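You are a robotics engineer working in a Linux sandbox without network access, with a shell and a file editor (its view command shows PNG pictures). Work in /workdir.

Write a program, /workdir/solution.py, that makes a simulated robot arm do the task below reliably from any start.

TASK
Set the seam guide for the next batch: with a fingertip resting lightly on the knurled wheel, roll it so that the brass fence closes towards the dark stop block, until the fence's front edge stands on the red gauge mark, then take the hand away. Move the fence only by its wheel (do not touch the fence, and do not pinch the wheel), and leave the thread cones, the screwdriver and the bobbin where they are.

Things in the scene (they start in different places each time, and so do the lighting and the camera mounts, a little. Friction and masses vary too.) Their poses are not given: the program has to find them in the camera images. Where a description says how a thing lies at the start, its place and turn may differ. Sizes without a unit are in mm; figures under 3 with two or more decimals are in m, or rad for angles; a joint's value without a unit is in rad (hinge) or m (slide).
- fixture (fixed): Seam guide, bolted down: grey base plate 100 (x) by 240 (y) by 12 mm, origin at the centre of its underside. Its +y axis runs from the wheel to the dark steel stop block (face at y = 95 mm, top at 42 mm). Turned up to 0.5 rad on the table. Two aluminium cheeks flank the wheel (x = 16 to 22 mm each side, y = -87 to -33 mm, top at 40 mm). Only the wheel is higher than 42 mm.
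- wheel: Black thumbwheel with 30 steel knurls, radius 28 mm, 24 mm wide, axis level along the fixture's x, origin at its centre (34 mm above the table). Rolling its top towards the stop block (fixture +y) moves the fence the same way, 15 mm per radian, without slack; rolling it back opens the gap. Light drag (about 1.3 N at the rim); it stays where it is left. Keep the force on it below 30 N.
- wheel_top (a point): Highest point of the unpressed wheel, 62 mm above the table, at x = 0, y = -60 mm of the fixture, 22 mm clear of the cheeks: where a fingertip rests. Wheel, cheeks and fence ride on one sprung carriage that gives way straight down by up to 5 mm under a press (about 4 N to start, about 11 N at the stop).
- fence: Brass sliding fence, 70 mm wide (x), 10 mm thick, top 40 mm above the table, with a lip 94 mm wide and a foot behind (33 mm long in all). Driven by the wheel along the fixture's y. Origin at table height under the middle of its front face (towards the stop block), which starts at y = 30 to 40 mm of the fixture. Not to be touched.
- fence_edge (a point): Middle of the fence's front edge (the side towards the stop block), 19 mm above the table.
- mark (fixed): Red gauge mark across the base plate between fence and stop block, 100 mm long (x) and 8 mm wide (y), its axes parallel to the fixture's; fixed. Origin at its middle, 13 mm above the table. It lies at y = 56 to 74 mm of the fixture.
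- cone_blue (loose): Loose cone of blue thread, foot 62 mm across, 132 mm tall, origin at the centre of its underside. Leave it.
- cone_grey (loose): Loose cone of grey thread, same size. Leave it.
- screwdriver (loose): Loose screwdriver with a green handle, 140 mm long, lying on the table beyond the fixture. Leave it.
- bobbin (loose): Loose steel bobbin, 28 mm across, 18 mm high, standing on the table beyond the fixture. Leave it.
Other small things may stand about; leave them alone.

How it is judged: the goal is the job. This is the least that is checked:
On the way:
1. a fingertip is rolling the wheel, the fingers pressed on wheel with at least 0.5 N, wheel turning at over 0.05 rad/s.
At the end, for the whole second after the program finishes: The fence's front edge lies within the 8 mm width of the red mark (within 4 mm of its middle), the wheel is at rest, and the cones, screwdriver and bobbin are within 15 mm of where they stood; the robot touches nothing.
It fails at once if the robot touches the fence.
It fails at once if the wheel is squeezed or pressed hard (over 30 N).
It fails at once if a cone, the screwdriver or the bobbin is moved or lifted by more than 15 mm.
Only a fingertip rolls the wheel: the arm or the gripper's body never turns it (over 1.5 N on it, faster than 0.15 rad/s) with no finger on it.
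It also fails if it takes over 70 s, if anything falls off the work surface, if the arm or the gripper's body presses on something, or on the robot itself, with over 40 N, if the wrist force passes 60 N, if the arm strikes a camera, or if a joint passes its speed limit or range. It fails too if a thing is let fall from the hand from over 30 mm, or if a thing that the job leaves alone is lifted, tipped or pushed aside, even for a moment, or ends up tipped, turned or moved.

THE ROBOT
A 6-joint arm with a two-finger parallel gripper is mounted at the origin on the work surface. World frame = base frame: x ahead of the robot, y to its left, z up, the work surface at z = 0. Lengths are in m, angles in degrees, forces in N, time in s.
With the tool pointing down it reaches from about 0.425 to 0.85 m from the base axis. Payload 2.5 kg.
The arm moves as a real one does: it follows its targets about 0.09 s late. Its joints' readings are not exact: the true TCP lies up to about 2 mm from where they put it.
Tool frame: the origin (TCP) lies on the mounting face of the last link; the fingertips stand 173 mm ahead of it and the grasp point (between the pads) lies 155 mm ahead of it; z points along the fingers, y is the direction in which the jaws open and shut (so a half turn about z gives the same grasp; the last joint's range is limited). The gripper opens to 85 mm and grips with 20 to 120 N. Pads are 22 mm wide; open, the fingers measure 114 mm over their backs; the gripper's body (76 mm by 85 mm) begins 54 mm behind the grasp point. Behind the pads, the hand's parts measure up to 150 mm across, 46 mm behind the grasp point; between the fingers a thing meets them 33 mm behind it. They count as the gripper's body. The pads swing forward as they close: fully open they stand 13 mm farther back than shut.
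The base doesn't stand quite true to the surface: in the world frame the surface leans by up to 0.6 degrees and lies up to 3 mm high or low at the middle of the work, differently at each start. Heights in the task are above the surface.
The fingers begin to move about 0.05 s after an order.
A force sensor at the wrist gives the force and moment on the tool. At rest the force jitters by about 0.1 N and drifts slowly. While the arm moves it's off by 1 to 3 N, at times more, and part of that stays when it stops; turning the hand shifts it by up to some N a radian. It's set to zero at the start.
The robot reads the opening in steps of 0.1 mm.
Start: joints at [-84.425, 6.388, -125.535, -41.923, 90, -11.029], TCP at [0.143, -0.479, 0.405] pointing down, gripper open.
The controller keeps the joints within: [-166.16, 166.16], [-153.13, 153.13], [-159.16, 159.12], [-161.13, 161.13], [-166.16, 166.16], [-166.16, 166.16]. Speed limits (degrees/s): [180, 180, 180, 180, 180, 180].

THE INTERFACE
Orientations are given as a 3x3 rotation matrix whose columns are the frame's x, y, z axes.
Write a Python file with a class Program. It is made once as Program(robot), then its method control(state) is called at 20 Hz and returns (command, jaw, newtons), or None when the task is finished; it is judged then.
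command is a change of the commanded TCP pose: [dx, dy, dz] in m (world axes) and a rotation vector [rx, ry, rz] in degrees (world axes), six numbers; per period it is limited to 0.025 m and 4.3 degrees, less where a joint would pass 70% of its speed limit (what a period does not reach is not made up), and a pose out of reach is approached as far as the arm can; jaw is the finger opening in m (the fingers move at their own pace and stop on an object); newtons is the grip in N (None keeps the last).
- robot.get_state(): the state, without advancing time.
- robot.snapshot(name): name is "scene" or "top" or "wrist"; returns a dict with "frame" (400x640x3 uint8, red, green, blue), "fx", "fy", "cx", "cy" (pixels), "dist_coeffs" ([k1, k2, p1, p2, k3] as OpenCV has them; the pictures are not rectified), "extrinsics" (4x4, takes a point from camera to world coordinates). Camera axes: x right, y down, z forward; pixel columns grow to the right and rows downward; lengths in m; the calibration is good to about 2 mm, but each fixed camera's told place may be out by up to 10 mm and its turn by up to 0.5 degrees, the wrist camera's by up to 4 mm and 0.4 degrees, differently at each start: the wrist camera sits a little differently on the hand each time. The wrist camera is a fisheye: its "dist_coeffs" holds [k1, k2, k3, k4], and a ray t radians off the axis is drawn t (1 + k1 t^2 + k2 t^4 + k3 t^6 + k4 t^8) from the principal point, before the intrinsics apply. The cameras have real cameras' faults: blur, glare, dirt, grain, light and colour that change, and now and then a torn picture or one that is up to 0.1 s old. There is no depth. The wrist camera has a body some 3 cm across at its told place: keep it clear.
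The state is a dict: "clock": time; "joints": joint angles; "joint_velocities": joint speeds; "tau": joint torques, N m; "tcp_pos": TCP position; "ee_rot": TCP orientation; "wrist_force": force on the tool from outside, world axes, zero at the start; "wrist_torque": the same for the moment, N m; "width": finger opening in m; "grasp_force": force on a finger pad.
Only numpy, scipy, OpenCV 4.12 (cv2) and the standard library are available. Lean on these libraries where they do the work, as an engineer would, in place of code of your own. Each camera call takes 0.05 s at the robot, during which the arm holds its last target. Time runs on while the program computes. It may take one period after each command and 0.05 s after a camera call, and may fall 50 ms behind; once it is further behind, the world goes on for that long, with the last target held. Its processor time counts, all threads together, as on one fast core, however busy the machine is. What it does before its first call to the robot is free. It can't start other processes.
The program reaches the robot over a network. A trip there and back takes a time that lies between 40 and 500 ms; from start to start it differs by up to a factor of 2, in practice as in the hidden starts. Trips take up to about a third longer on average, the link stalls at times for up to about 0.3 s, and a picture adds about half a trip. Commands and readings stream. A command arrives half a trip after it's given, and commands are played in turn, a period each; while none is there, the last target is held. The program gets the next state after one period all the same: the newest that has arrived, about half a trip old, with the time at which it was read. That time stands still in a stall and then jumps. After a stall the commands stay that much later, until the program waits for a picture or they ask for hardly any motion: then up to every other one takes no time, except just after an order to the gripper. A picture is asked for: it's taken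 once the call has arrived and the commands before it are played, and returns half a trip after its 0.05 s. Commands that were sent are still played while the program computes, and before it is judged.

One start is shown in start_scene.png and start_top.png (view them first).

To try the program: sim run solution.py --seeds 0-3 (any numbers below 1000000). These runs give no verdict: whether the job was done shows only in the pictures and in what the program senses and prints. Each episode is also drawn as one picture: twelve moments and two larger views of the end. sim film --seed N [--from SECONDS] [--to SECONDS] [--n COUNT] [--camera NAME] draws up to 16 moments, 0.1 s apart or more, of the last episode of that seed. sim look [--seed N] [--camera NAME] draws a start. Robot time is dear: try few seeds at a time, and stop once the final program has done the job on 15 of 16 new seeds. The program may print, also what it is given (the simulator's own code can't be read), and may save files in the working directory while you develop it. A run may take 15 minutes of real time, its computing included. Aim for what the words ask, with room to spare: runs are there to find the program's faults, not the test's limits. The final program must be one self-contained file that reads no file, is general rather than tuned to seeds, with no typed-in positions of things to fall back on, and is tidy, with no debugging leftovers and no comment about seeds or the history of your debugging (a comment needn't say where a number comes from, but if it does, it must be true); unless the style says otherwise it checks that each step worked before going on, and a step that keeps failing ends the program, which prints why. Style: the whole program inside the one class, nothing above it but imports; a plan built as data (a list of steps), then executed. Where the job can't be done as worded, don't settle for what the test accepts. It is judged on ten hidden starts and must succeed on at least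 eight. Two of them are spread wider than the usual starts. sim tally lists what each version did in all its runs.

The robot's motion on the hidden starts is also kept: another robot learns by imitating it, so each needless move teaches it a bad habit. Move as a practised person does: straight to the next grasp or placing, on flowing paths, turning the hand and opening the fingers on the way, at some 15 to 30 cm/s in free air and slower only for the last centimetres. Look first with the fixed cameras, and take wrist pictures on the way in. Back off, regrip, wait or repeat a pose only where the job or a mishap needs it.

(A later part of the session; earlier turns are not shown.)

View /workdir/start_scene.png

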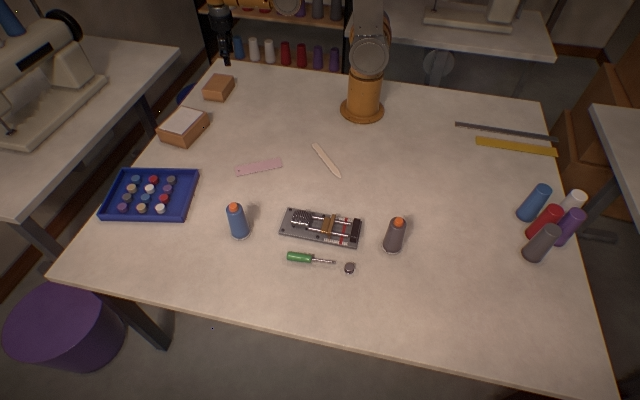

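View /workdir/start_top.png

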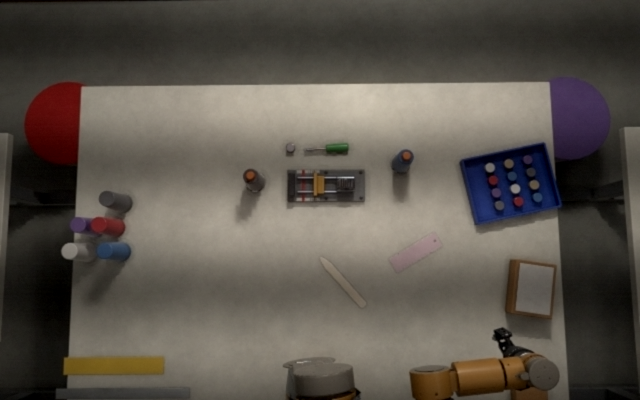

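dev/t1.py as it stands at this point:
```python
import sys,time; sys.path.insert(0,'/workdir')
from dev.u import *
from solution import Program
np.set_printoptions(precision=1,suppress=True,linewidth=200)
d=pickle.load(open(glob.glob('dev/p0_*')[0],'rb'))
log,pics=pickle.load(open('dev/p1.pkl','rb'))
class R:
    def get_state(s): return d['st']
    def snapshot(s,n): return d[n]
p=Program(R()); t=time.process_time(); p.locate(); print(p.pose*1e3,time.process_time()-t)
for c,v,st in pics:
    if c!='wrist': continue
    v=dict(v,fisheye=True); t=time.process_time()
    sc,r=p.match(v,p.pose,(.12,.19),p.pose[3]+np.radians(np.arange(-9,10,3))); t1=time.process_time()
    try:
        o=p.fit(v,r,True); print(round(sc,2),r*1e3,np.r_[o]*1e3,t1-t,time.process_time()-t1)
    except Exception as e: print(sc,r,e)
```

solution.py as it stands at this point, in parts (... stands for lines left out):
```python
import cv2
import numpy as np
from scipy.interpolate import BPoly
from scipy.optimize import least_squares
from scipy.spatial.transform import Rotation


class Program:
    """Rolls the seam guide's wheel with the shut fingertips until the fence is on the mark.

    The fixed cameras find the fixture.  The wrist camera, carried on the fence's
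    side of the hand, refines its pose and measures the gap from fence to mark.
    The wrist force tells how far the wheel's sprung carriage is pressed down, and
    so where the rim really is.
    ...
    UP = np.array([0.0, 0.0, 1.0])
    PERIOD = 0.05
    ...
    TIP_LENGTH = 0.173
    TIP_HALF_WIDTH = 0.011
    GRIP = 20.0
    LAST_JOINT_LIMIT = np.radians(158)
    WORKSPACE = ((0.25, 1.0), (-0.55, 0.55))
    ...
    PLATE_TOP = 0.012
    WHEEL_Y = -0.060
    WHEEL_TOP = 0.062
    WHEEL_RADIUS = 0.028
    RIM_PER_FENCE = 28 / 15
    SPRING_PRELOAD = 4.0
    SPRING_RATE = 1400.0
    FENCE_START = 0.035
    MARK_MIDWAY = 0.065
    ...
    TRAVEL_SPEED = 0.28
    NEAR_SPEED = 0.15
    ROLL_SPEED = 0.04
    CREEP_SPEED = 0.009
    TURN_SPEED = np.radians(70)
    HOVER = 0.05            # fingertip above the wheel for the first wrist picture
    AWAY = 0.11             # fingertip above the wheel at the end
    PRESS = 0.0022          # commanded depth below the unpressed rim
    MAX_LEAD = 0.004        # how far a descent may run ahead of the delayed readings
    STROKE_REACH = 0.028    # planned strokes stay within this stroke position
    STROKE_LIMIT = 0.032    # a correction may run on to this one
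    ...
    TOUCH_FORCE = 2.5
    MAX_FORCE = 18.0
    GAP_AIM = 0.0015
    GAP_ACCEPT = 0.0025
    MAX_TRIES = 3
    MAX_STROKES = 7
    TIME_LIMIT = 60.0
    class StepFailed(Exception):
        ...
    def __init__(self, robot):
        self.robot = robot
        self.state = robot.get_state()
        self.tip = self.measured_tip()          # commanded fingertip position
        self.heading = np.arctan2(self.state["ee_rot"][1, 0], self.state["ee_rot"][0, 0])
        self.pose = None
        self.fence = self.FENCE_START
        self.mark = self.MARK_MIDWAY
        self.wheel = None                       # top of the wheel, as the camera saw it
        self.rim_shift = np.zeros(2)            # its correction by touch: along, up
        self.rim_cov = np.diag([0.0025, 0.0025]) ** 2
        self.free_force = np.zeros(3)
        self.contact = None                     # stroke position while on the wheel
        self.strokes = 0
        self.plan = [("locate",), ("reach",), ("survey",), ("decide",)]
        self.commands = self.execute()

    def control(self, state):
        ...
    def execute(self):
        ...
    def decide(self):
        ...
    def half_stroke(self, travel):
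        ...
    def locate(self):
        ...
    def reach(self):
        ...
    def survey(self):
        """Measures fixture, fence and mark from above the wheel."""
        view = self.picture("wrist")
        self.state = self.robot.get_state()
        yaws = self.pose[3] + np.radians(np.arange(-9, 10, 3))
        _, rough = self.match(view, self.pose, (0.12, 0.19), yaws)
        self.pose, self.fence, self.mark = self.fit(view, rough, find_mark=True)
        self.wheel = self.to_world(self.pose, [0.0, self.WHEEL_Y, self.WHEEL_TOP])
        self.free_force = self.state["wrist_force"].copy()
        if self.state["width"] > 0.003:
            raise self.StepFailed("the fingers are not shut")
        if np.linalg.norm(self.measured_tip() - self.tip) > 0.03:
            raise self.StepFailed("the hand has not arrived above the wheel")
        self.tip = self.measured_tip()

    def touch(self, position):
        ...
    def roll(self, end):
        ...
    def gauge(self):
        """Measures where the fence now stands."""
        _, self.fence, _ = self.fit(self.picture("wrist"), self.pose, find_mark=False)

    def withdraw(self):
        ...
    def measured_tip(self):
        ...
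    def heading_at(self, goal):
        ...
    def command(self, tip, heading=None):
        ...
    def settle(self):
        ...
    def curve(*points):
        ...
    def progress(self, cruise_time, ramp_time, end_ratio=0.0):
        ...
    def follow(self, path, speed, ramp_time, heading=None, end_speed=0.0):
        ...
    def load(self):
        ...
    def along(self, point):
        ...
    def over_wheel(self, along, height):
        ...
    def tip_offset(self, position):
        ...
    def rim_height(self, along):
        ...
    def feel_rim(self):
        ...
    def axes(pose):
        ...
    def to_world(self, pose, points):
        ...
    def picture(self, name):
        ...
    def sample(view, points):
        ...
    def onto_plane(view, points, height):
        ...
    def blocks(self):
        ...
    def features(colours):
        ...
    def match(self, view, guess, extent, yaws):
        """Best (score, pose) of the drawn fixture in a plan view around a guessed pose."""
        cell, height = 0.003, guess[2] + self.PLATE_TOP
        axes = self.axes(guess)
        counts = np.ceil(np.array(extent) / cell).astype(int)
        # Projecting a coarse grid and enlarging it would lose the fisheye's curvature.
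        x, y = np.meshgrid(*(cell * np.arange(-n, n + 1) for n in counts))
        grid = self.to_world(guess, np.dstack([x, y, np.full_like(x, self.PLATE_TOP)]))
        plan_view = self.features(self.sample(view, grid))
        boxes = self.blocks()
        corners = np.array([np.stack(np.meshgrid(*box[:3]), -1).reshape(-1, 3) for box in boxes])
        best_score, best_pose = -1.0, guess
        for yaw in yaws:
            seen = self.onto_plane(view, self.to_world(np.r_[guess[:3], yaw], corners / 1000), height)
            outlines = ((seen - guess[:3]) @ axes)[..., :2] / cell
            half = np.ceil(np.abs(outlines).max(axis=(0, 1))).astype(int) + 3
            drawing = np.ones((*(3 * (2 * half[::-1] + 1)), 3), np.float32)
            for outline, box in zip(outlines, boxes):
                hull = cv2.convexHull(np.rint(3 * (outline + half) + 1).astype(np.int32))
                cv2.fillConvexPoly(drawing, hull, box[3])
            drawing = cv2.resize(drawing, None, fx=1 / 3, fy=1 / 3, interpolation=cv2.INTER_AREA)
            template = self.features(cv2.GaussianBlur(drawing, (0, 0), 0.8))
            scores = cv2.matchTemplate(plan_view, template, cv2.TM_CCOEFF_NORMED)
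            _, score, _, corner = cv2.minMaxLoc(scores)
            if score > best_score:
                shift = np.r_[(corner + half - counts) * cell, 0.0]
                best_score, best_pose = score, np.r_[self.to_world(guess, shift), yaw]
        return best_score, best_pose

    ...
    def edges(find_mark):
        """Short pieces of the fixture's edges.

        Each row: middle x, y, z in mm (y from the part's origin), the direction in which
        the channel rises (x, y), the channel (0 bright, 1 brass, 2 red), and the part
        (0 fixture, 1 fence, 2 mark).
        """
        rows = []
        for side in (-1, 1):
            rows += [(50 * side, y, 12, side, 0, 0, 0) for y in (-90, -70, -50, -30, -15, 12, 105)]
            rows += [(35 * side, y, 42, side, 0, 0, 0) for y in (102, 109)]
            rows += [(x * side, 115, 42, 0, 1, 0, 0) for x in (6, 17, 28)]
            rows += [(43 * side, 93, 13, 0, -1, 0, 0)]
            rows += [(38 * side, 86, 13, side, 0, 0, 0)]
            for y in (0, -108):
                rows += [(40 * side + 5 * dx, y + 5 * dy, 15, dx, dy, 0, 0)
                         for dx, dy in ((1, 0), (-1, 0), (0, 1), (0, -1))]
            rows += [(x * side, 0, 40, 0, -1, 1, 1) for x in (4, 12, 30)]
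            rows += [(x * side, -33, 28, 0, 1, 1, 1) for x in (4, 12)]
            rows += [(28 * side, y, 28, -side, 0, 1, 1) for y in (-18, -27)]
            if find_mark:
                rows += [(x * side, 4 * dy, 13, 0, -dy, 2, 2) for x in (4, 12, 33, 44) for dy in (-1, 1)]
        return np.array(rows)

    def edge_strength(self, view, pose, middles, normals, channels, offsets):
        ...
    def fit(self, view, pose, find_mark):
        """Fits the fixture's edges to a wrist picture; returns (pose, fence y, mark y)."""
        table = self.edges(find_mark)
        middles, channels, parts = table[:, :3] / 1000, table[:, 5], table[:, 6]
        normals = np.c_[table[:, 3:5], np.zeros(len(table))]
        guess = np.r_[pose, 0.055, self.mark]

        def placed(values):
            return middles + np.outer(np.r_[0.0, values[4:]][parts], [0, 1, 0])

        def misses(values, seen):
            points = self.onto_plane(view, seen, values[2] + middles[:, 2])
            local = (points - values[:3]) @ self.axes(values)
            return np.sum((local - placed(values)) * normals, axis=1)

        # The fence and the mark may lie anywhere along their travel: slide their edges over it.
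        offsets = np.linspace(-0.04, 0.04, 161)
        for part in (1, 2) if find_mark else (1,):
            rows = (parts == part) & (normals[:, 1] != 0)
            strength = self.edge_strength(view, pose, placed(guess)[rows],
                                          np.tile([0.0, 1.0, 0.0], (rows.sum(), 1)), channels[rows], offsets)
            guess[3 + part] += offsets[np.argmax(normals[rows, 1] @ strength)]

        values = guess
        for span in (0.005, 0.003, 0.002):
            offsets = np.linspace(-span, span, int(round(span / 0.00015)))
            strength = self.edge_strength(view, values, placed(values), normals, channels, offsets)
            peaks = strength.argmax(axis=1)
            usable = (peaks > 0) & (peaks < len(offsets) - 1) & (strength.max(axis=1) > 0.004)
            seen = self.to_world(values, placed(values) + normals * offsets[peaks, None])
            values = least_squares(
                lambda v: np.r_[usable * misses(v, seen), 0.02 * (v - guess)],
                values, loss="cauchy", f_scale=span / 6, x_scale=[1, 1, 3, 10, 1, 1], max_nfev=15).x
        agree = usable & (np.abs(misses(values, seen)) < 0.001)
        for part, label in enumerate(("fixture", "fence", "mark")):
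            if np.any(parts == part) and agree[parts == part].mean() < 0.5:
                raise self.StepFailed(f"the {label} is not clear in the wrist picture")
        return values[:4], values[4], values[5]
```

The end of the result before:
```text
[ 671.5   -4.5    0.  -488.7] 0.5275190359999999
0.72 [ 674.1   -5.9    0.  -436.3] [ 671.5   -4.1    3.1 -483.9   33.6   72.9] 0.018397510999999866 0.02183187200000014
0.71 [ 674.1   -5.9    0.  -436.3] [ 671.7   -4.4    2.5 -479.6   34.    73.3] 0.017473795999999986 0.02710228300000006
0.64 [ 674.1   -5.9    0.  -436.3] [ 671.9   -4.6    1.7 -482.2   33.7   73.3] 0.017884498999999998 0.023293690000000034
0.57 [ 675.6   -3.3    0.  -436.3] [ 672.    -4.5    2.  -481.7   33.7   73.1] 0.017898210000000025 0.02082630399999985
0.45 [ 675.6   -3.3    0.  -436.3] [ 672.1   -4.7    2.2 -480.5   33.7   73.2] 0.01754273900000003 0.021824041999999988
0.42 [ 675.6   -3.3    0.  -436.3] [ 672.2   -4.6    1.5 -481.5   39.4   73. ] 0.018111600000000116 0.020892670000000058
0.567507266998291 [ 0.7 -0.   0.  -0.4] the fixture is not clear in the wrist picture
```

```bash
cd /workdir; cat > dev/diag.py <<'E'
import sys,time; sys.path.insert(0,'/workdir')
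from dev.u import *
from solution import Program
np.set_printoptions(precision=1,suppress=True,linewidth=220)
def resid(p,v,pose,f,m):
    T=p.edges(True); mid=T[:,:3]/1e3+np.outer(np.r_[0,f,m][T[:,6]],[0,1,0]); n=np.c_[T[:,3:5],np.zeros(len(T))]
    off=np.linspace(-.003,.003,21); s=p.edge_strength(v,pose,mid,n,T[:,5],off)
    return T,off[s.argmax(1)]*1e3,s.max(1)
E
cat > dev/t2.py <<'E'
exec(open('dev/t1.py').read().split('for c,v')[0])
from dev.diag import resid
A=[];S=[]
for c,v,st in pics:
    if c!='wrist': continue
    v=dict(v,fisheye=True)
    o=p.fit(v,np.array([.672,-.0045,.002,-.482]),True); T,r,s=resid(p,v,*o); A.append(r);S.append(s)
    print([round(p.match(v,p.pose,(.12,.19),[y])[0],3) for y in -.482+np.radians(np.arange(-4,5))])
for t,a,s in zip(T,np.array(A).T,np.array(S).T): print(t,a,np.median(a).round(1),np.median(s).round(3))
E
python3 dev/t2.py
cat > dev/t3.py <<'E'
exec(open('dev/t1.py').read().split('for c,v')[0])
p.pose=None
for c in ('top','scene'):
  tiles=[]
  for s in range(1,21):
    im=cv2.imread(f'dev/look_{c}_{s}.png'); v=dict(d[c],frame=im[...,::-1].copy(),fisheye=False)
    t=time.process_time()
    sc,po=p.match(v,np.r_[np.mean(p.WORKSPACE,1),0,0],np.ptp(p.WORKSPACE,axis=1)/2,np.radians(np.arange(-44,45,4)))
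    print(c,s,round(sc,2),po*1e3,round(time.process_time()-t,2))
    q=project(v,p.to_world(po,np.array([[-50,-120,12],[50,-120,12],[50,120,12],[-50,120,12]])/1e3))
    cx,cy=q.mean(0); M=np.array([[2.5,0,190-2.5*cx],[0,2.5,130-2.5*cy]]); t=cv2.warpAffine(im,M,(380,260))
    cv2.polylines(t,[np.int32(q@M[:,:2].T+M[:,2])],True,(0,255,0)); cv2.putText(t,'%d %.2f'%(s,sc),(5,20),0,.6,(0,0,255),2); tiles.append(t)
  cv2.imwrite(f'dev/m_{c}.png',np.vstack([np.hstack(tiles[i:i+5]) for i in range(0,20,5)]))
E
python3 dev/t3.py
```

View /workdir/dev/m_top.png

View /workdir/dev/m_scene.png

```text
[ 671.5   -4.5    0.  -488.7] 0.604057827
[0.697, 0.703, 0.704, 0.712, 0.704, 0.717, 0.727, 0.721, 0.729]
[0.692, 0.695, 0.697, 0.705, 0.698, 0.706, 0.718, 0.709, 0.71]
[0.619, 0.619, 0.617, 0.626, 0.612, 0.632, 0.644, 0.635, 0.638]
[0.542, 0.545, 0.568, 0.574, 0.563, 0.585, 0.595, 0.559, 0.565]
[0.427, 0.427, 0.421, 0.43, 0.422, 0.438, 0.452, 0.445, 0.429]
[0.397, 0.4, 0.412, 0.42, 0.415, 0.433, 0.425, 0.418, 0.422]
[0.542, 0.545, 0.538, 0.569, 0.557, 0.557, 0.57, 0.562, 0.565]
[-50 -90  12  -1   0   0   0] [-0.6  0.   0.3  0.  -0.3  0.  -0.3] 0.0 0.017
[-50 -70  12  -1   0   0   0] [ 0.3  0.3  0.6  0.   0.3 -0.3  0. ] 0.3 0.018
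[-50 -50  12  -1   0   0   0] [-0.3 -0.3  0.6  0.6  0.   0.   0.6] 0.0 0.016
[-50 -30  12  -1   0   0   0] [1.2 0.3 0.6 0.  0.  0.  0.6] 0.3 0.018
[-50 -15  12  -1   0   0   0] [0.6 0.  0.  0.  0.3 0.  0.3] 0.0 0.018
[-50  12  12  -1   0   0   0] [-0.6 -1.2  0.   0.3 -0.3 -0.6 -0.6] -0.6 0.021
[-50 105  12  -1   0   0   0] [-2.1 -1.8 -0.6 -1.2 -1.2 -1.2 -2.1] -1.2 0.045
[-35 102  42  -1   0   0   0] [-2.1 -2.1 -1.2 -1.5 -2.1 -2.1  0. ] -2.1 0.062
[-35 109  42  -1   0   0   0] [-0.6 -1.8  0.   0.   0.   0.   0. ] 0.0 0.115
[ -6 115  42   0   1   0   0] [ 0.   0.3 -0.3  0.   0.3  0.   0. ] 0.0 0.144
[-17 115  42   0   1   0   0] [ 0.3 -0.3 -0.3  0.3  0.   0.3  0.3] 0.3 0.112
[-28 115  42   0   1   0   0] [-1.2 -0.3  0.3  0.   0.3  0.3  0. ] 0.0 0.128
[-43  93  13   0  -1   0   0] [-0.6 -0.6 -0.3 -0.3  0.   0.  -0.3] -0.3 0.039
[-38  86  13  -1   0   0   0] [0.  0.6 0.6 0.9 0.9 0.9 0.9] 0.9 0.075
[-35   0  15   1   0   0   0] [-0.3 -0.3  0.  -0.3  0.   1.5  0. ] 0.0 0.042
[-45   0  15  -1   0   0   0] [0.6 0.3 0.6 0.  0.3 0.3 0.3] 0.3 0.062
[-40   5  15   0   1   0   0] [-0.3 -0.3  0.  -0.6 -0.3 -0.6 -0.3] -0.3 0.056
[-40  -5  15   0  -1   0   0] [ 0.6  0.3  0.3  0.   0.  -0.3  0.3] 0.3 0.06
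[ -35 -108   15    1    0    0    0] [-0.9 -0.9  0.3 -0.3  0.   0.  -0.6] -0.3 0.071
[ -45 -108   15   -1    0    0    0] [ 0.3  0.   0.3  0.3  0.3 -2.1 -0.3] 0.3 0.073
[ -40 -103   15    0    1    0    0] [-0.6  0.3  0.6  0.3  0.   0.9  0.9] 0.3 0.061
[ -40 -113   15    0   -1    0    0] [-0.3 -0.3  1.2  0.9  0.9  2.1  0.9] 0.9 0.072
[-4  0 40  0 -1  1  1] [0.3 0.  0.  0.3 0.3 0.3 0.3] 0.3 0.073
[-12   0  40   0  -1   1   1] [ 0.   0.  -0.3  0.   0.   0.   0.3] 0.0 0.065
[-30   0  40   0  -1   1   1] [-0.3 -0.3  0.3  0.   0.   0.   0. ] 0.0 0.078
[ -4 -33  28   0   1   1   1] [0.3 0.6 0.  0.3 0.6 0.3 0.3] 0.3 0.058
[-12 -33  28   0   1   1   1] [ 0.3 -0.3  0.3  0.3  0.6  0.3  0.3] 0.3 0.056
[-28 -18  28   1   0   1   1] [ 0.3 -0.3  0.3  0.3  0.6  0.6  0.3] 0.3 0.079
[-28 -27  28   1   0   1   1] [0.3 0.9 0.  0.3 0.6 0.6 0.3] 0.3 0.085
[-4 -4 13  0  1  2  2] [-0.3  0.3  0.  -0.3 -0.3  0.   0.3] 0.0 0.089
[-4  4 13  0 -1  2  2] [ 0.  -0.3 -0.3  0.  -0.3  0.3  0.3] 0.0 0.1
[-12  -4  13   0   1   2   2] [0.  0.3 0.  0.  0.  0.  0.3] 0.0 0.059
[-12   4  13   0  -1   2   2] [ 0.  -0.3 -0.3  0.   0.   0.   0. ] 0.0 0.068
[-33  -4  13   0   1   2   2] [ 0.3 -0.6  0.   0.3 -0.3  0.   0. ] 0.0 0.096
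[-33   4  13   0  -1   2   2] [-0.3  0.6  0.3  0.  -0.3  0.3 -0.3] 0.0 0.089
[-44  -4  13   0   1   2   2] [ 0.6 -0.3  0.3  0.   0.3  0.6  0.6] 0.3 0.097
[-44   4  13   0  -1   2   2] [1.2 0.3 0.3 0.  0.  0.  0.3] 0.3 0.093
[ 50 -90  12   1   0   0   0] [-0.3  0.3  0.   0.3  0.   0.   0.6] 0.0 0.024
[ 50 -70  12   1   0   0   0] [1.8 2.1 0.6 0.3 0.6 0.  0.6] 0.6 0.017
[ 50 -50  12   1   0   0   0] [0.9 0.6 0.9 1.5 0.9 1.5 0.9] 0.9 0.013
[ 50 -30  12   1   0   0   0] [3.  2.4 1.2 2.1 0.9 1.8 1.2] 1.8 0.008
[ 50 -15  12   1   0   0   0] [2.4 2.1 0.9 1.5 2.4 1.2 0.9] 1.5 0.007
[50 12 12  1  0  0  0] [-0.6  0.3  0.9  2.1  2.4  2.4  2.4] 2.1 0.006
[ 50 105  12   1   0   0   0] [-1.8 -0.6 -0.6  0.  -0.3  0.  -0.9] -0.6 0.035
[ 35 102  42   1   0   0   0] [ 0.3  0.6  0.3 -0.3  0.   0.   0.3] 0.3 0.091
[ 35 109  42   1   0   0   0] [0.  0.3 0.3 0.  0.  0.  0.3] 0.0 0.154
[  6 115  42   0   1   0   0] [ 0.   0.3 -0.3  0.   0.   0.  -0.3] 0.0 0.147
[ 17 115  42   0   1   0   0] [ 0.   0.3 -0.3  0.   0.   0.3  0. ] 0.0 0.127
[ 28 115  42   0   1   0   0] [ 0.3 -0.6  0.  -0.3  0.   0.  -0.3] 0.0 0.153
[43 93 13  0 -1  0  0] [-0.3  0.  -0.3  0.   0.3  0.3  0.3] 0.0 0.037
[38 86 13  1  0  0  0] [ 0.  -0.3 -0.6 -0.3  0.3  0.3  0. ] 0.0 0.078
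[45  0 15  1  0  0  0] [-0.3  0.   0.  -0.3 -0.3  0.   0. ] 0.0 0.069
[35  0 15 -1  0  0  0] [ 0.3 -1.5 -1.5 -2.1 -2.1 -1.8 -2.4] -1.8 0.013
[40  5 15  0  1  0  0] [-0.6  0.3 -0.3 -0.3  0.   0.   0.3] 0.0 0.039
[40 -5 15  0 -1  0  0] [-0.9 -0.6 -0.3  0.  -0.3  0.   0. ] -0.3 0.069
[  45 -108   15    1    0    0    0] [ 0.3  0.  -0.3  0.   0.  -0.6  0. ] 0.0 0.057
[  35 -108   15   -1    0    0    0] [ 0.6 -0.6 -0.3  0.   0.3  0.   0.3] 0.0 0.091
[  40 -103   15    0    1    0    0] [1.5 0.  0.6 1.2 0.9 0.6 0.6] 0.6 0.044
[  40 -113   15    0   -1    0    0] [ 0.   0.3  0.   0.   0.  -0.6  0. ] 0.0 0.068
[ 4  0 40  0 -1  1  1] [0.3 0.3 0.  0.3 0.3 0.3 0.3] 0.3 0.071
[12  0 40  0 -1  1  1] [0.3 0.3 0.  0.3 0.3 0.3 0.3] 0.3 0.07
[30  0 40  0 -1  1  1] [0.  0.  0.  0.  0.3 0.3 0.3] 0.0 0.06
[  4 -33  28   0   1   1   1] [0.3 0.3 0.3 0.3 0.3 0.3 0.3] 0.3 0.057
[ 12 -33  28   0   1   1   1] [0.  0.6 0.  0.3 0.3 0.3 0.3] 0.3 0.055
[ 28 -18  28  -1   0   1   1] [0.6 0.  0.  0.3 0.3 0.3 0. ] 0.3 0.056
[ 28 -27  28  -1   0   1   1] [0.6 0.  0.  0.3 0.6 0.3 0.3] 0.3 0.057
[ 4 -4 13  0  1  2  2] [-0.3  0.   0.3 -0.3 -0.3  0.   0.3] 0.0 0.089
[ 4  4 13  0 -1  2  2] [ 0.3 -0.3 -0.3  0.  -0.3  0.3  0.3] 0.0 0.099
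[12 -4 13  0  1  2  2] [-0.3  0.   0.3 -0.3 -0.3  0.   0.3] 0.0 0.092
[12  4 13  0 -1  2  2] [ 0.3 -0.3 -0.3  0.  -0.3  0.3  0.3] 0.0 0.104
[33 -4 13  0  1  2  2] [ 0.   0.3 -0.3  0.   0.  -0.3 -0.3] 0.0 0.068
[33  4 13  0 -1  2  2] [ 0.   0.6  0.3 -0.3  0.  -0.3  0. ] 0.0 0.068
[44 -4 13  0  1  2  2] [0.3 0.6 0.  0.6 0.  0.3 0. ] 0.3 0.113
[44  4 13  0 -1  2  2] [0.  0.9 0.3 0.3 0.6 0.3 0.9] 0.3 0.11
[ 671.5   -4.5    0.  -488.7] 0.513195798
top 1 0.82 [490.   18.    0.  418.9] 0.3
top 2 0.78 [ 562.  -135.     0.  -418.9] 0.3
top 3 0.83 [ 478.  -180.     0.    69.8] 0.29
top 4 0.81 [ 595.    21.     0.  -488.7] 0.29
top 5 0.83 [ 637.   -48.     0.  -209.4] 0.26
top 6 0.85 [ 628.  -117.     0.  -139.6] 0.23
top 7 0.82 [ 661.    99.     0.  -349.1] 0.24
top 8 0.73 [505.  153.    0.  279.3] 0.25
top 9 0.84 [598.   51.    0.  279.3] 0.25
top 10 0.77 [ 643.  -102.     0.  -418.9] 0.24
top 11 0.74 [ 568.    72.     0.  -488.7] 0.24
top 12 0.68 [ 604.    87.     0.  -349.1] 0.24
top 13 0.74 [ 616.   186.     0.  -209.4] 0.24
top 14 0.79 [ 685.  -111.     0.   279.3] 0.24
top 15 0.77 [ 598.    -6.     0.  -488.7] 0.24
top 16 0.79 [ 520.     9.     0.  -139.6] 0.24
top 17 0.87 [ 520.  -132.     0.  -139.6] 0.24
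top 18 0.76 [ 571.    57.     0.  -418.9] 0.24
top 19 0.76 [ 637.    78.     0.  -488.7] 0.25
top 20 0.77 [481. 102.   0.   0.] 0.29
scene 1 0.73 [478.   18.    0.  488.7] 0.24
scene 2 0.76 [ 535.  -114.     0.  -418.9] 0.27
scene 3 0.81 [ 436.  -144.     0.   139.6] 0.29
scene 4 0.64 [ 604.    30.     0.  -349.1] 0.29
scene 5 0.75 [ 610.   -36.     0.  -209.4] 0.26
scene 6 0.75 [ 631.  -123.     0.   -69.8] 0.26
scene 7 0.85 [ 631.   159.     0.  -279.3] 0.25
scene 8 0.77 [505.  165.    0.  279.3] 0.25
scene 9 0.81 [583.   60.    0.  279.3] 0.25
scene 10 0.7 [ 586.  -111.     0.  -349.1] 0.24
scene 11 0.66 [ 571.    96.     0.  -488.7] 0.25
scene 12 0.64 [ 598.   108.     0.  -349.1] 0.24
scene 13 0.77 [ 601.   204.     0.  -209.4] 0.24
scene 14 0.81 [ 637.  -111.     0.   349.1] 0.24
scene 15 0.78 [ 571.    15.     0.  -418.9] 0.24
scene 16 0.77 [ 508.    42.     0.  -139.6] 0.24
scene 17 0.82 [ 517.  -114.     0.   -69.8] 0.24
scene 18 0.51 [ 538.    93.     0.  -349.1] 0.24
scene 19 0.77 [ 637.    78.     0.  -418.9] 0.24
scene 20 0.73 [433.   90.    0.  139.6] 0.24
```

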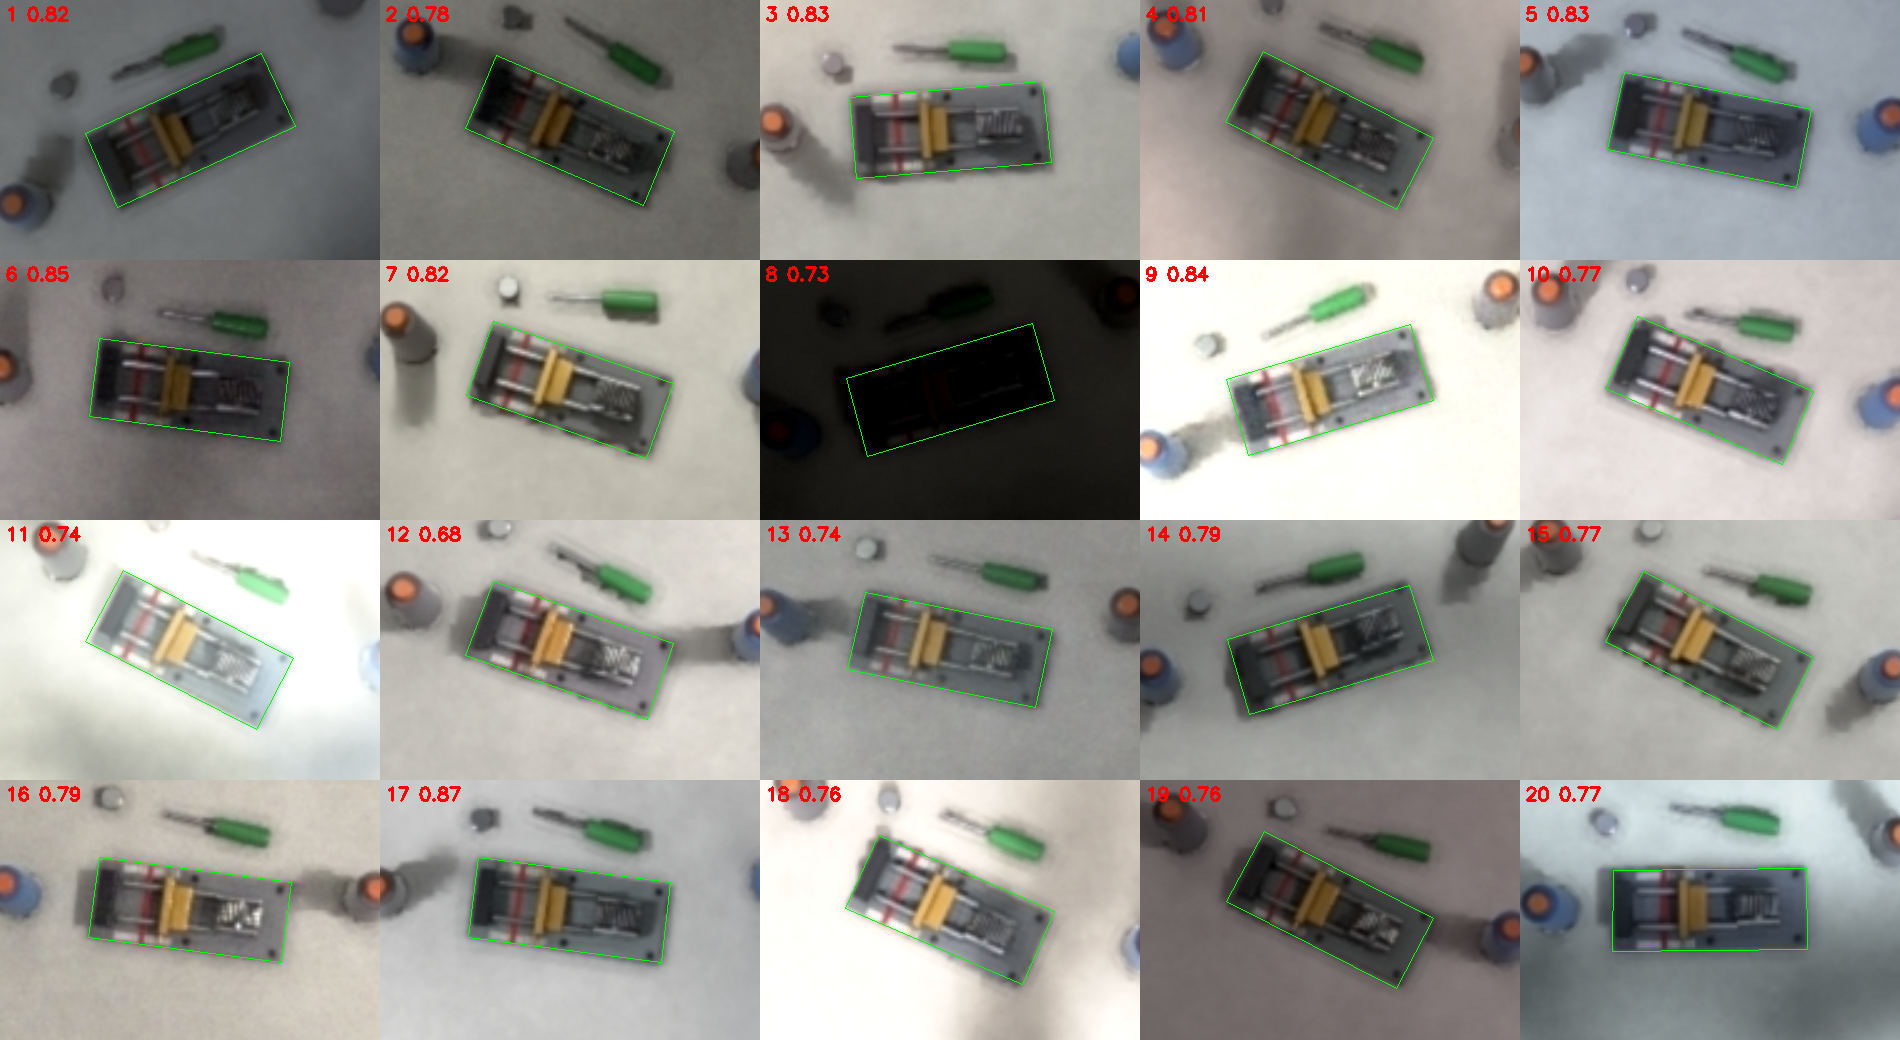

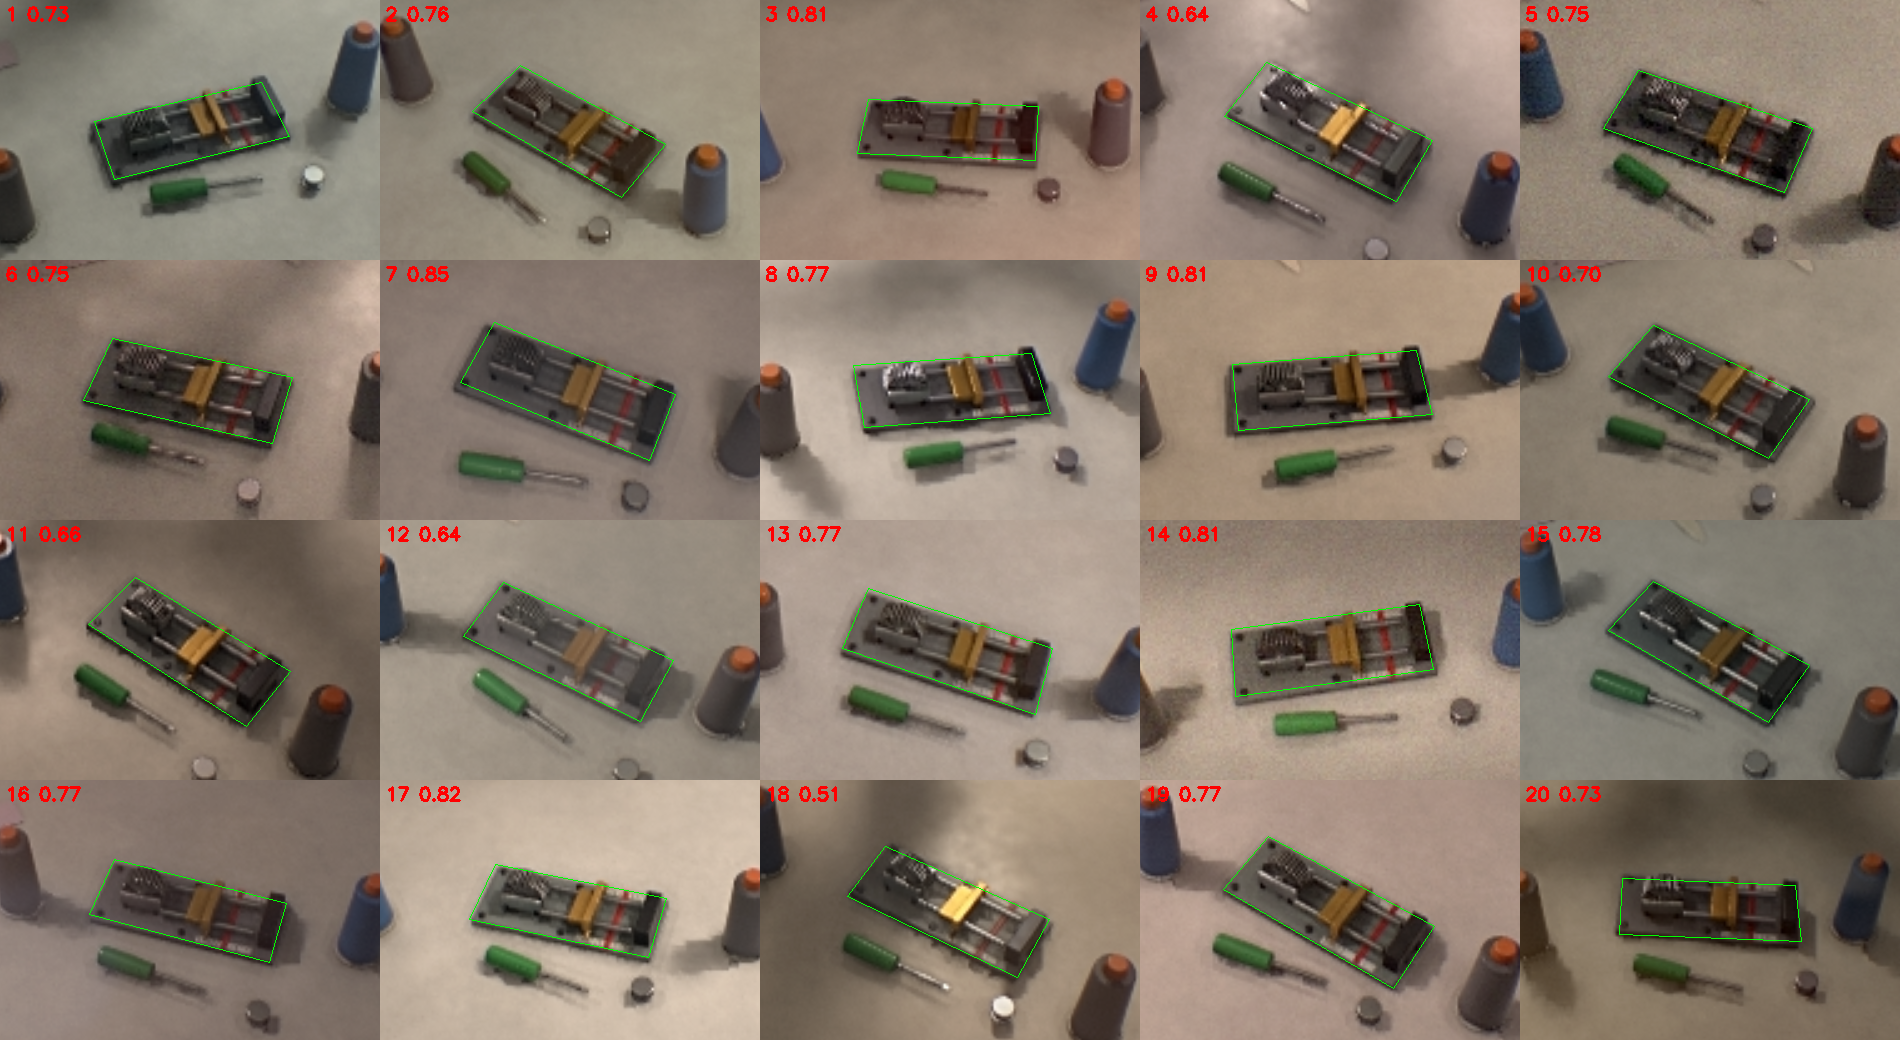

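```bash
cd /workdir; python3 - <<'E'
s=open('solution.py').read()
s=s.replace('''        self.robot = robot
''','''        cv2.setNumThreads(1)
        self.robot = robot
''')
s=s.replace('''        # Projecting a coarse grid and enlarging it would lose the fisheye's curvature.
''','')
s=s.replace('''        self.pose, self.fence, self.mark = self.fit(view, rough, find_mark=True)
''','''        starts = [rough + [0, 0, 0, turn] for turn in np.radians([0, -3, 3])]
        self.pose, self.fence, self.mark = self.measure(view, starts, find_mark=True)
''')
s=s.replace('''self.fit(self.picture("wrist"), self.pose, find_mark=False)''','''self.measure(self.picture("wrist"), [self.pose], find_mark=False)''')
s=s.replace('''for y in (-90, -70, -50, -30, -15, 12, 105)]
            rows += [(35 * side, y, 42, side, 0, 0, 0) for y in (102, 109)]''','''for y in (-90, -65, -40, -15)]
            rows += [(35 * side, 110, 42, side, 0, 0, 0)]''')
s=s.replace('''            rows += [(38 * side, 86, 13, side, 0, 0, 0)]
''','''            rows += [(38.5 * side, y, 13, side, 0, 0, 0) for y in (82, 88)]
''')
s=s.replace('''        """Fits the fixture's edges to a wrist picture; returns (pose, fence y, mark y)."""''','''        """Fits the edges to a picture.

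        Returns (x, y, z, yaw, fence y, mark y) and each part's share of edges that agree.
        """''')
a=s.index('        for part, label in enumerate')
s=s[:a]+'''        return values, [agree[parts == part].mean() for part in np.unique(parts)]

    def measure(self, view, starts, find_mark):
        """(pose, fence y, mark y) from the best of the fits begun at these poses."""
        fits = [self.fit(view, start, find_mark) for start in starts]
        values, shares = max(fits, key=lambda fit: fit[1][0] + np.mean(fit[1]))
        for label, share in zip(("fixture", "fence", "mark"), shares):
            if share < 0.5:
                raise self.StepFailed(f"the {label} is not clear in the wrist picture")
        return values[:4], values[4], values[5]
'''
open('solution.py','w').write(s)
E
cat > dev/mk.py <<'E'
s=open('/workdir/solution.py').read().replace('class Program:','class Base:')
s+='''

import pickle,time
class Program(Base):
    def __init__(s,r):
        s.log=[];s.pics=[];s.tag=int(time.time()*1000);s.cur='';s.ev=[]
        for n in ('locate','reach','survey','decide','touch','roll','gauge','withdraw'):
            def w(*a,n=n,f=getattr(s,n)):
                s.cur=n; s.ev.append('%s%s@%.1f'%(n,''.join(' %.0f'%(x*1e3) for x in a),s.state['clock'])); return f(*a)
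            setattr(s,n,w)
        super().__init__(r)
    def picture(s,n):
        v=super().picture(n); s.pics.append([n,v,s.cur,None if s.pose is None else s.pose.copy(),s.mark]); return v
    def measure(s,*a,**k):
        o=super().measure(*a,**k); s.ev.append('[f %.1f m %.1f z %.1f]'%(o[1]*1e3,o[2]*1e3,o[0][2]*1e3)); return o
    def control(s,st):
        c=super().control(st)
        s.log.append((s.cur,st,s.tip.copy(),s.rim_shift.copy(),s.free_force.copy()))
        if c is None:
            print(s.tag,' '.join(s.ev)); print('pose',np.round(s.pose*1e3),'shift',np.round(s.rim_shift*1e3,1),'j6 %.0f'%st['joints'][5])
            for k in ('touch','roll'):
                F=np.array([l[1]['wrist_force']-l[4] for l in s.log if l[0]==k])
                if len(F): print(k,'Fz min %.1f mean %.1f max %.1f, |F| max %.1f'%(F[:,2].min(),F[:,2].mean(),F[:,2].max(),np.linalg.norm(F,axis=1).max()),end='; ')
            pickle.dump((s.log,s.pics,s.pose,s.wheel),open('/workdir/dev/r_%d.pkl'%s.tag,'wb'))
        return c
'''
open('/workdir/dev/dbg.py','w').write(s)
E
python3 dev/mk.py; sim run dev/dbg.py --seeds 0-1
for s in $(seq 1 20); do f=$(sim look --seed $s --camera wrist | awk '{print $2}'); cp $f dev/look_wrist_$s.png; done
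python3 -c "
import cv2,numpy as np
T=[cv2.resize(cv2.imread(f'dev/look_wrist_{s}.png'),(384,240),interpolation=cv2.INTER_AREA) for s in range(1,21)]
cv2.imwrite('dev/a.png',np.vstack([np.hstack(T[i:i+5]) for i in range(0,20,5)]))"
```

View /workdir/dev/a.png

```text
seed 0: stopped at 4.58 s: the program stopped with an error, or used up its computing time (4.58 s, 0.47 s of it while the program computed)
  peaks (forces smoothed over 0.04 s; joint_speed as a share of its limit): {'wrist_N': 0.96, 'joint_speed': 0.17}
  printed:
    Traceback (most recent call last):
      File "/workdir/dev/dbg.py", line 502, in control
        c=super().control(st)
      File "/workdir/dev/dbg.py", line 87, in control
        return next(self.commands, None)
      File "/workdir/dev/dbg.py", line 97, in execute
        yield from getattr(self, name)(*args) or ()
                   ~~~~~~~~~~~~~~~~~~~^^^^^^^
      File "/workdir/dev/dbg.py", line 494, in w
        s.cur=n; s.ev.append('%s%s@%.1f'%(n,''.join(' %.0f'%(x*1e3) for x in a),s.state['clock'])); return f(*a)
                                                                                                           ~^^^^
      File "/workdir/dev/dbg.py", line 167, in survey
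        self.pose, self.fence, self.mark = self.measure(view, starts, find_mark=True)
                                           ~~~~~~~~~~~~^^^^^^^^^^^^^^^^^^^^^^^^^^^^^^
      File "/workdir/dev/dbg.py", line 500, in measure
        o=super().measure(*a,**k); s.ev.append('[f %.1f m %.1f z %.1f]'%(o[1]*1e3,o[2]*1e3,o[0][2]*1e3)); return o
      File "/workdir/dev/dbg.py", line 480, in measure
        fits = [self.fit(view, start, find_mark) for start in starts]
                ~~~~~~~~^^^^^^^^^^^^^^^^^^^^^^^^
      File "/workdir/dev/dbg.py", line 461, in fit
        strength = self.edge_strength(view, pose, placed(guess)[rows],
                                                  ~~~~~~^^^^^^^
      File "/workdir/dev/dbg.py", line 450, in placed
        return middles + np.outer(np.r_[0.0, values[4:]][parts], [0, 1, 0])
                                  ~~~~~~~~~~~~~~~~~~~~~~^^^^^^^
    IndexError: arrays used as indices must be of integer (or boolean) type
seed 1: stopped at 4.92 s: the program stopped with an error, or used up its computing time (4.92 s, 0.56 s of it while the program computed)
  peaks (forces smoothed over 0.04 s; joint_speed as a share of its limit): {'wrist_N': 0.76, 'joint_speed': 0.25}
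  printed:
    Traceback (most recent call last):
      File "/workdir/dev/dbg.py", line 502, in control
        c=super().control(st)
      File "/workdir/dev/dbg.py", line 87, in control
        return next(self.commands, None)
      File "/workdir/dev/dbg.py", line 97, in execute
        yield from getattr(self, name)(*args) or ()
                   ~~~~~~~~~~~~~~~~~~~^^^^^^^
      File "/workdir/dev/dbg.py", line 494, in w
        s.cur=n; s.ev.append('%s%s@%.1f'%(n,''.join(' %.0f'%(x*1e3) for x in a),s.state['clock'])); return f(*a)
                                                                                                           ~^^^^
      File "/workdir/dev/dbg.py", line 167, in survey
        self.pose, self.fence, self.mark = self.measure(view, starts, find_mark=True)
                                           ~~~~~~~~~~~~^^^^^^^^^^^^^^^^^^^^^^^^^^^^^^
      File "/workdir/dev/dbg.py", line 500, in measure
        o=super().measure(*a,**k); s.ev.append('[f %.1f m %.1f z %.1f]'%(o[1]*1e3,o[2]*1e3,o[0][2]*1e3)); return o
      File "/workdir/dev/dbg.py", line 480, in measure
        fits = [self.fit(view, start, find_mark) for start in starts]
                ~~~~~~~~^^^^^^^^^^^^^^^^^^^^^^^^
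      File "/workdir/dev/dbg.py", line 461, in fit
        strength = self.edge_strength(view, pose, placed(guess)[rows],
                                                  ~~~~~~^^^^^^^
      File "/workdir/dev/dbg.py", line 450, in placed
        return middles + np.outer(np.r_[0.0, values[4:]][parts], [0, 1, 0])
                                  ~~~~~~~~~~~~~~~~~~~~~~^^^^^^^
    IndexError: arrays used as indices must be of integer (or boolean) type
seed 0 drawn, picture: /workdir/pics/film_4_0.png
seed 1 drawn, picture: /workdir/pics/film_4_1.png
2 run
```

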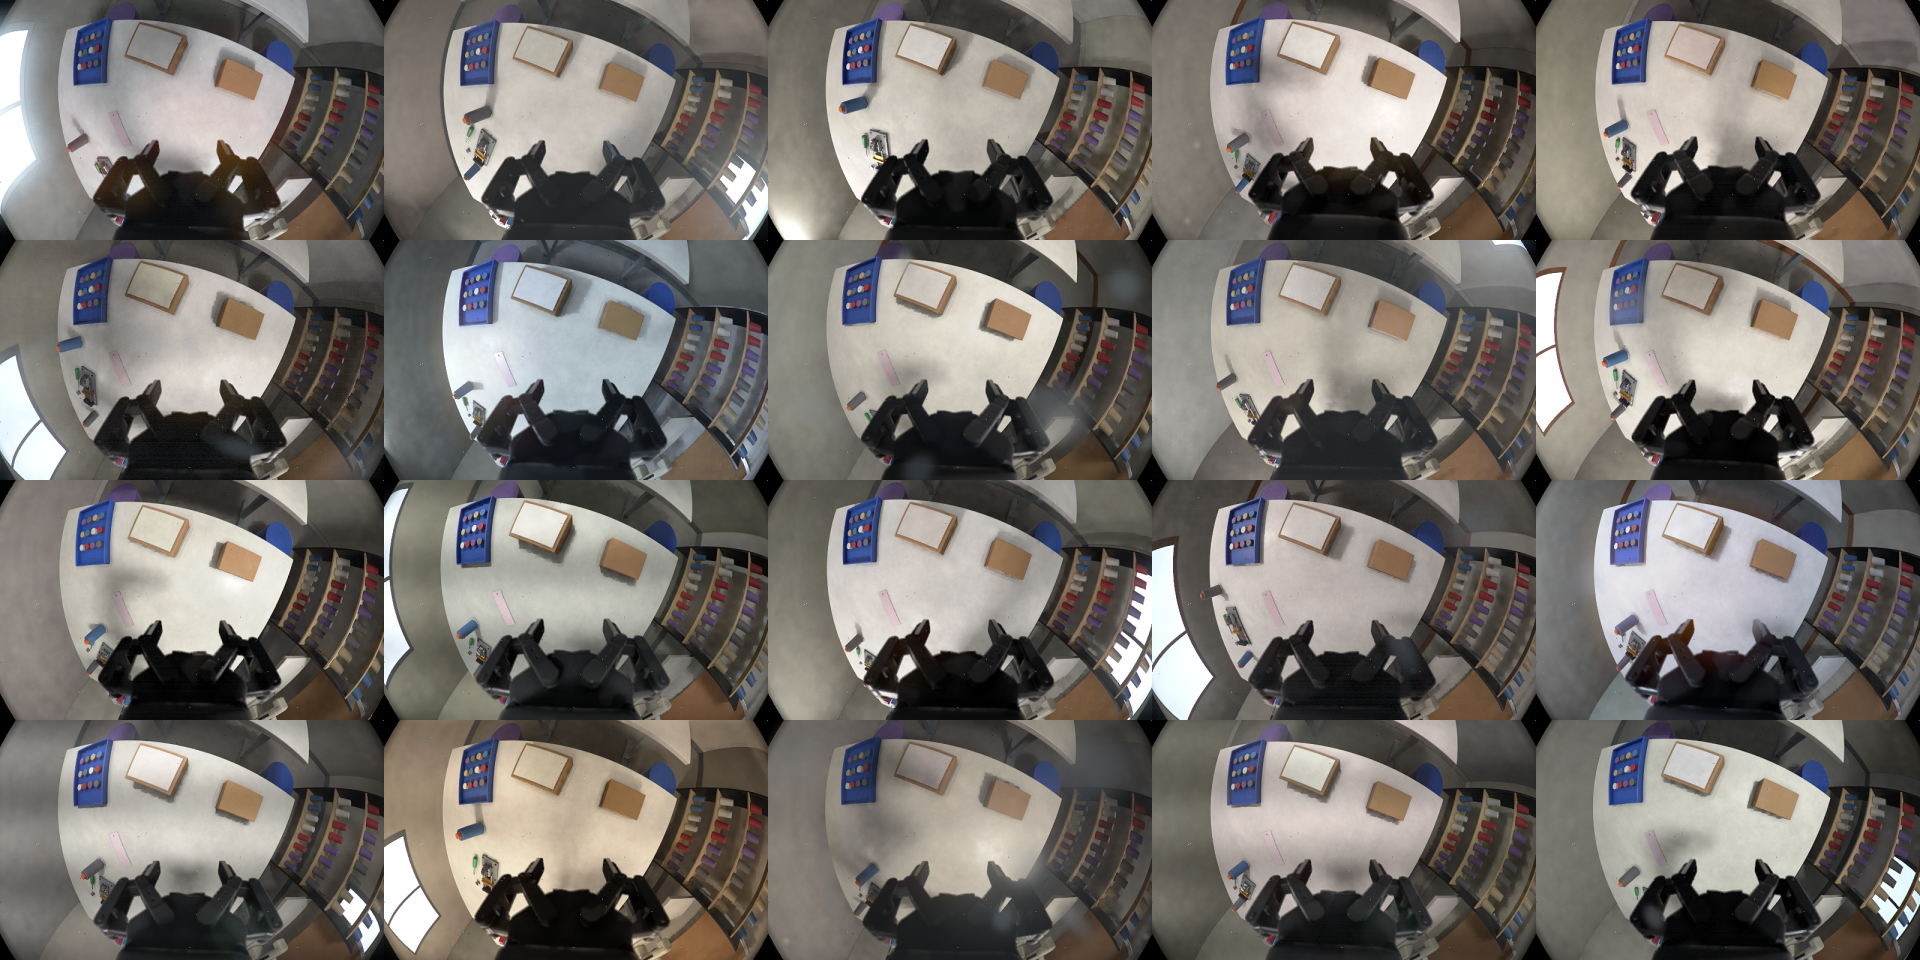

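```bash
cd /workdir; python3 - <<'E'
s=open('solution.py').read()
s=s.replace('''        middles, channels, parts = table[:, :3] / 1000, table[:, 5], table[:, 6]
''','''        middles, (channels, parts) = table[:, :3] / 1000, table[:, 5:].T.astype(int)
''')
open('solution.py','w').write(s)
s=open('dev/t1.py').read()
s=s.replace("o=p.fit(v,r,True);","o=p.measure(v,[r+[0,0,0,t] for t in np.radians([0,-3,3])],True);")
open('dev/t1.py','w').write(s)
E
python3 dev/t1.py && python3 dev/mk.py && sim run dev/dbg.py --seeds 0-1
```

```text
[ 671.5   -4.5    0.  -488.7] 0.5369735269999999
0.72 [ 674.1   -5.9    0.  -436.3] [ 671.5   -4.1    3.1 -484.1   33.6   72.9] 0.01934578099999995 0.08986668500000006
0.71 [ 674.1   -5.9    0.  -436.3] [ 671.6   -4.3    2.2 -481.5   33.9   73.2] 0.02362308000000013 0.08133488300000002
0.64 [ 674.1   -5.9    0.  -436.3] [ 671.9   -4.5    1.9 -482.1   33.8   73.2] 0.024039538000000027 0.08447830600000006
0.57 [ 675.6   -3.3    0.  -436.3] [ 671.9   -4.5    2.1 -480.6   33.8   73.1] 0.02434052100000006 0.08817884800000009
0.45 [ 675.6   -3.3    0.  -436.3] [ 672.    -4.6    2.1 -479.6   33.7   73.2] 0.023692327000000013 0.09196162899999982
0.42 [ 675.6   -3.3    0.  -436.3] [ 672.    -4.4    1.4 -479.6   39.4   73. ] 0.023880816000000138 0.08370865199999988
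0.567507266998291 [ 0.7 -0.   0.  -0.4] the fixture is not clear in the wrist picture
seed 0: ran (15.55 s, 0.56 s of it while the program computed)
  peaks (forces smoothed over 0.04 s; joint_speed as a share of its limit): {'wrist_N': 10.22, 'joint_speed': 0.17}
  printed:
    Done: the fence is -0.8 mm from the middle of the mark.
    1799214768943 locate@0.0 reach@0.0 survey@4.3 [f 34.1 m 73.6 z 2.0] decide@4.5 touch -18@4.5 roll 18@6.7 gauge@8.2 [f 53.3 m 73.6 z 1.7] decide@8.2 touch -19@8.2 roll 19@10.0 gauge@11.5 [f 71.4 m 73.6 z 1.5] decide@11.5 roll 23@11.5 gauge@12.5 [f 74.4 m 73.6 z 2.2] decide@12.5 withdraw@12.5 gauge@13.9 [f 74.3 m 73.6 z 3.0] decide@13.9
    pose [ 672.   -4.    2. -480.] shift [ 1.8 -1.9] j6 -74
    touch Fz min -1.4 mean 0.4 max 3.2, |F| max 4.7; roll Fz min -0.5 mean 4.3 max 7.0, |F| max 10.4; 
seed 1: ran (12.07 s, 0.65 s of it while the program computed)
  peaks (forces smoothed over 0.04 s; joint_speed as a share of its limit): {'wrist_N': 9.78, 'joint_speed': 0.25}
  printed:
    Done: the fence is +0.0 mm from the middle of the mark.
    1799214769000 locate@0.0 reach@0.0 survey@4.6 [f 37.4 m 64.0 z -0.2] decide@4.8 touch -25@4.8 roll 25@7.1 gauge@8.9 [f 64.0 m 64.0 z 0.2] decide@8.9 withdraw@8.9 gauge@10.4 [f 64.0 m 64.0 z -0.2] decide@10.4
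    pose [486.  26.  -0. 452.] shift [ 2.2 -0.8] j6 -128
    touch Fz min -1.2 mean 0.1 max 2.4, |F| max 2.6; roll Fz min 0.8 mean 5.6 max 8.8, |F| max 10.2; 
seed 0 drawn, picture: /workdir/pics/film_6_0.png
seed 1 drawn, picture: /workdir/pics/film_6_1.png
2 run
```

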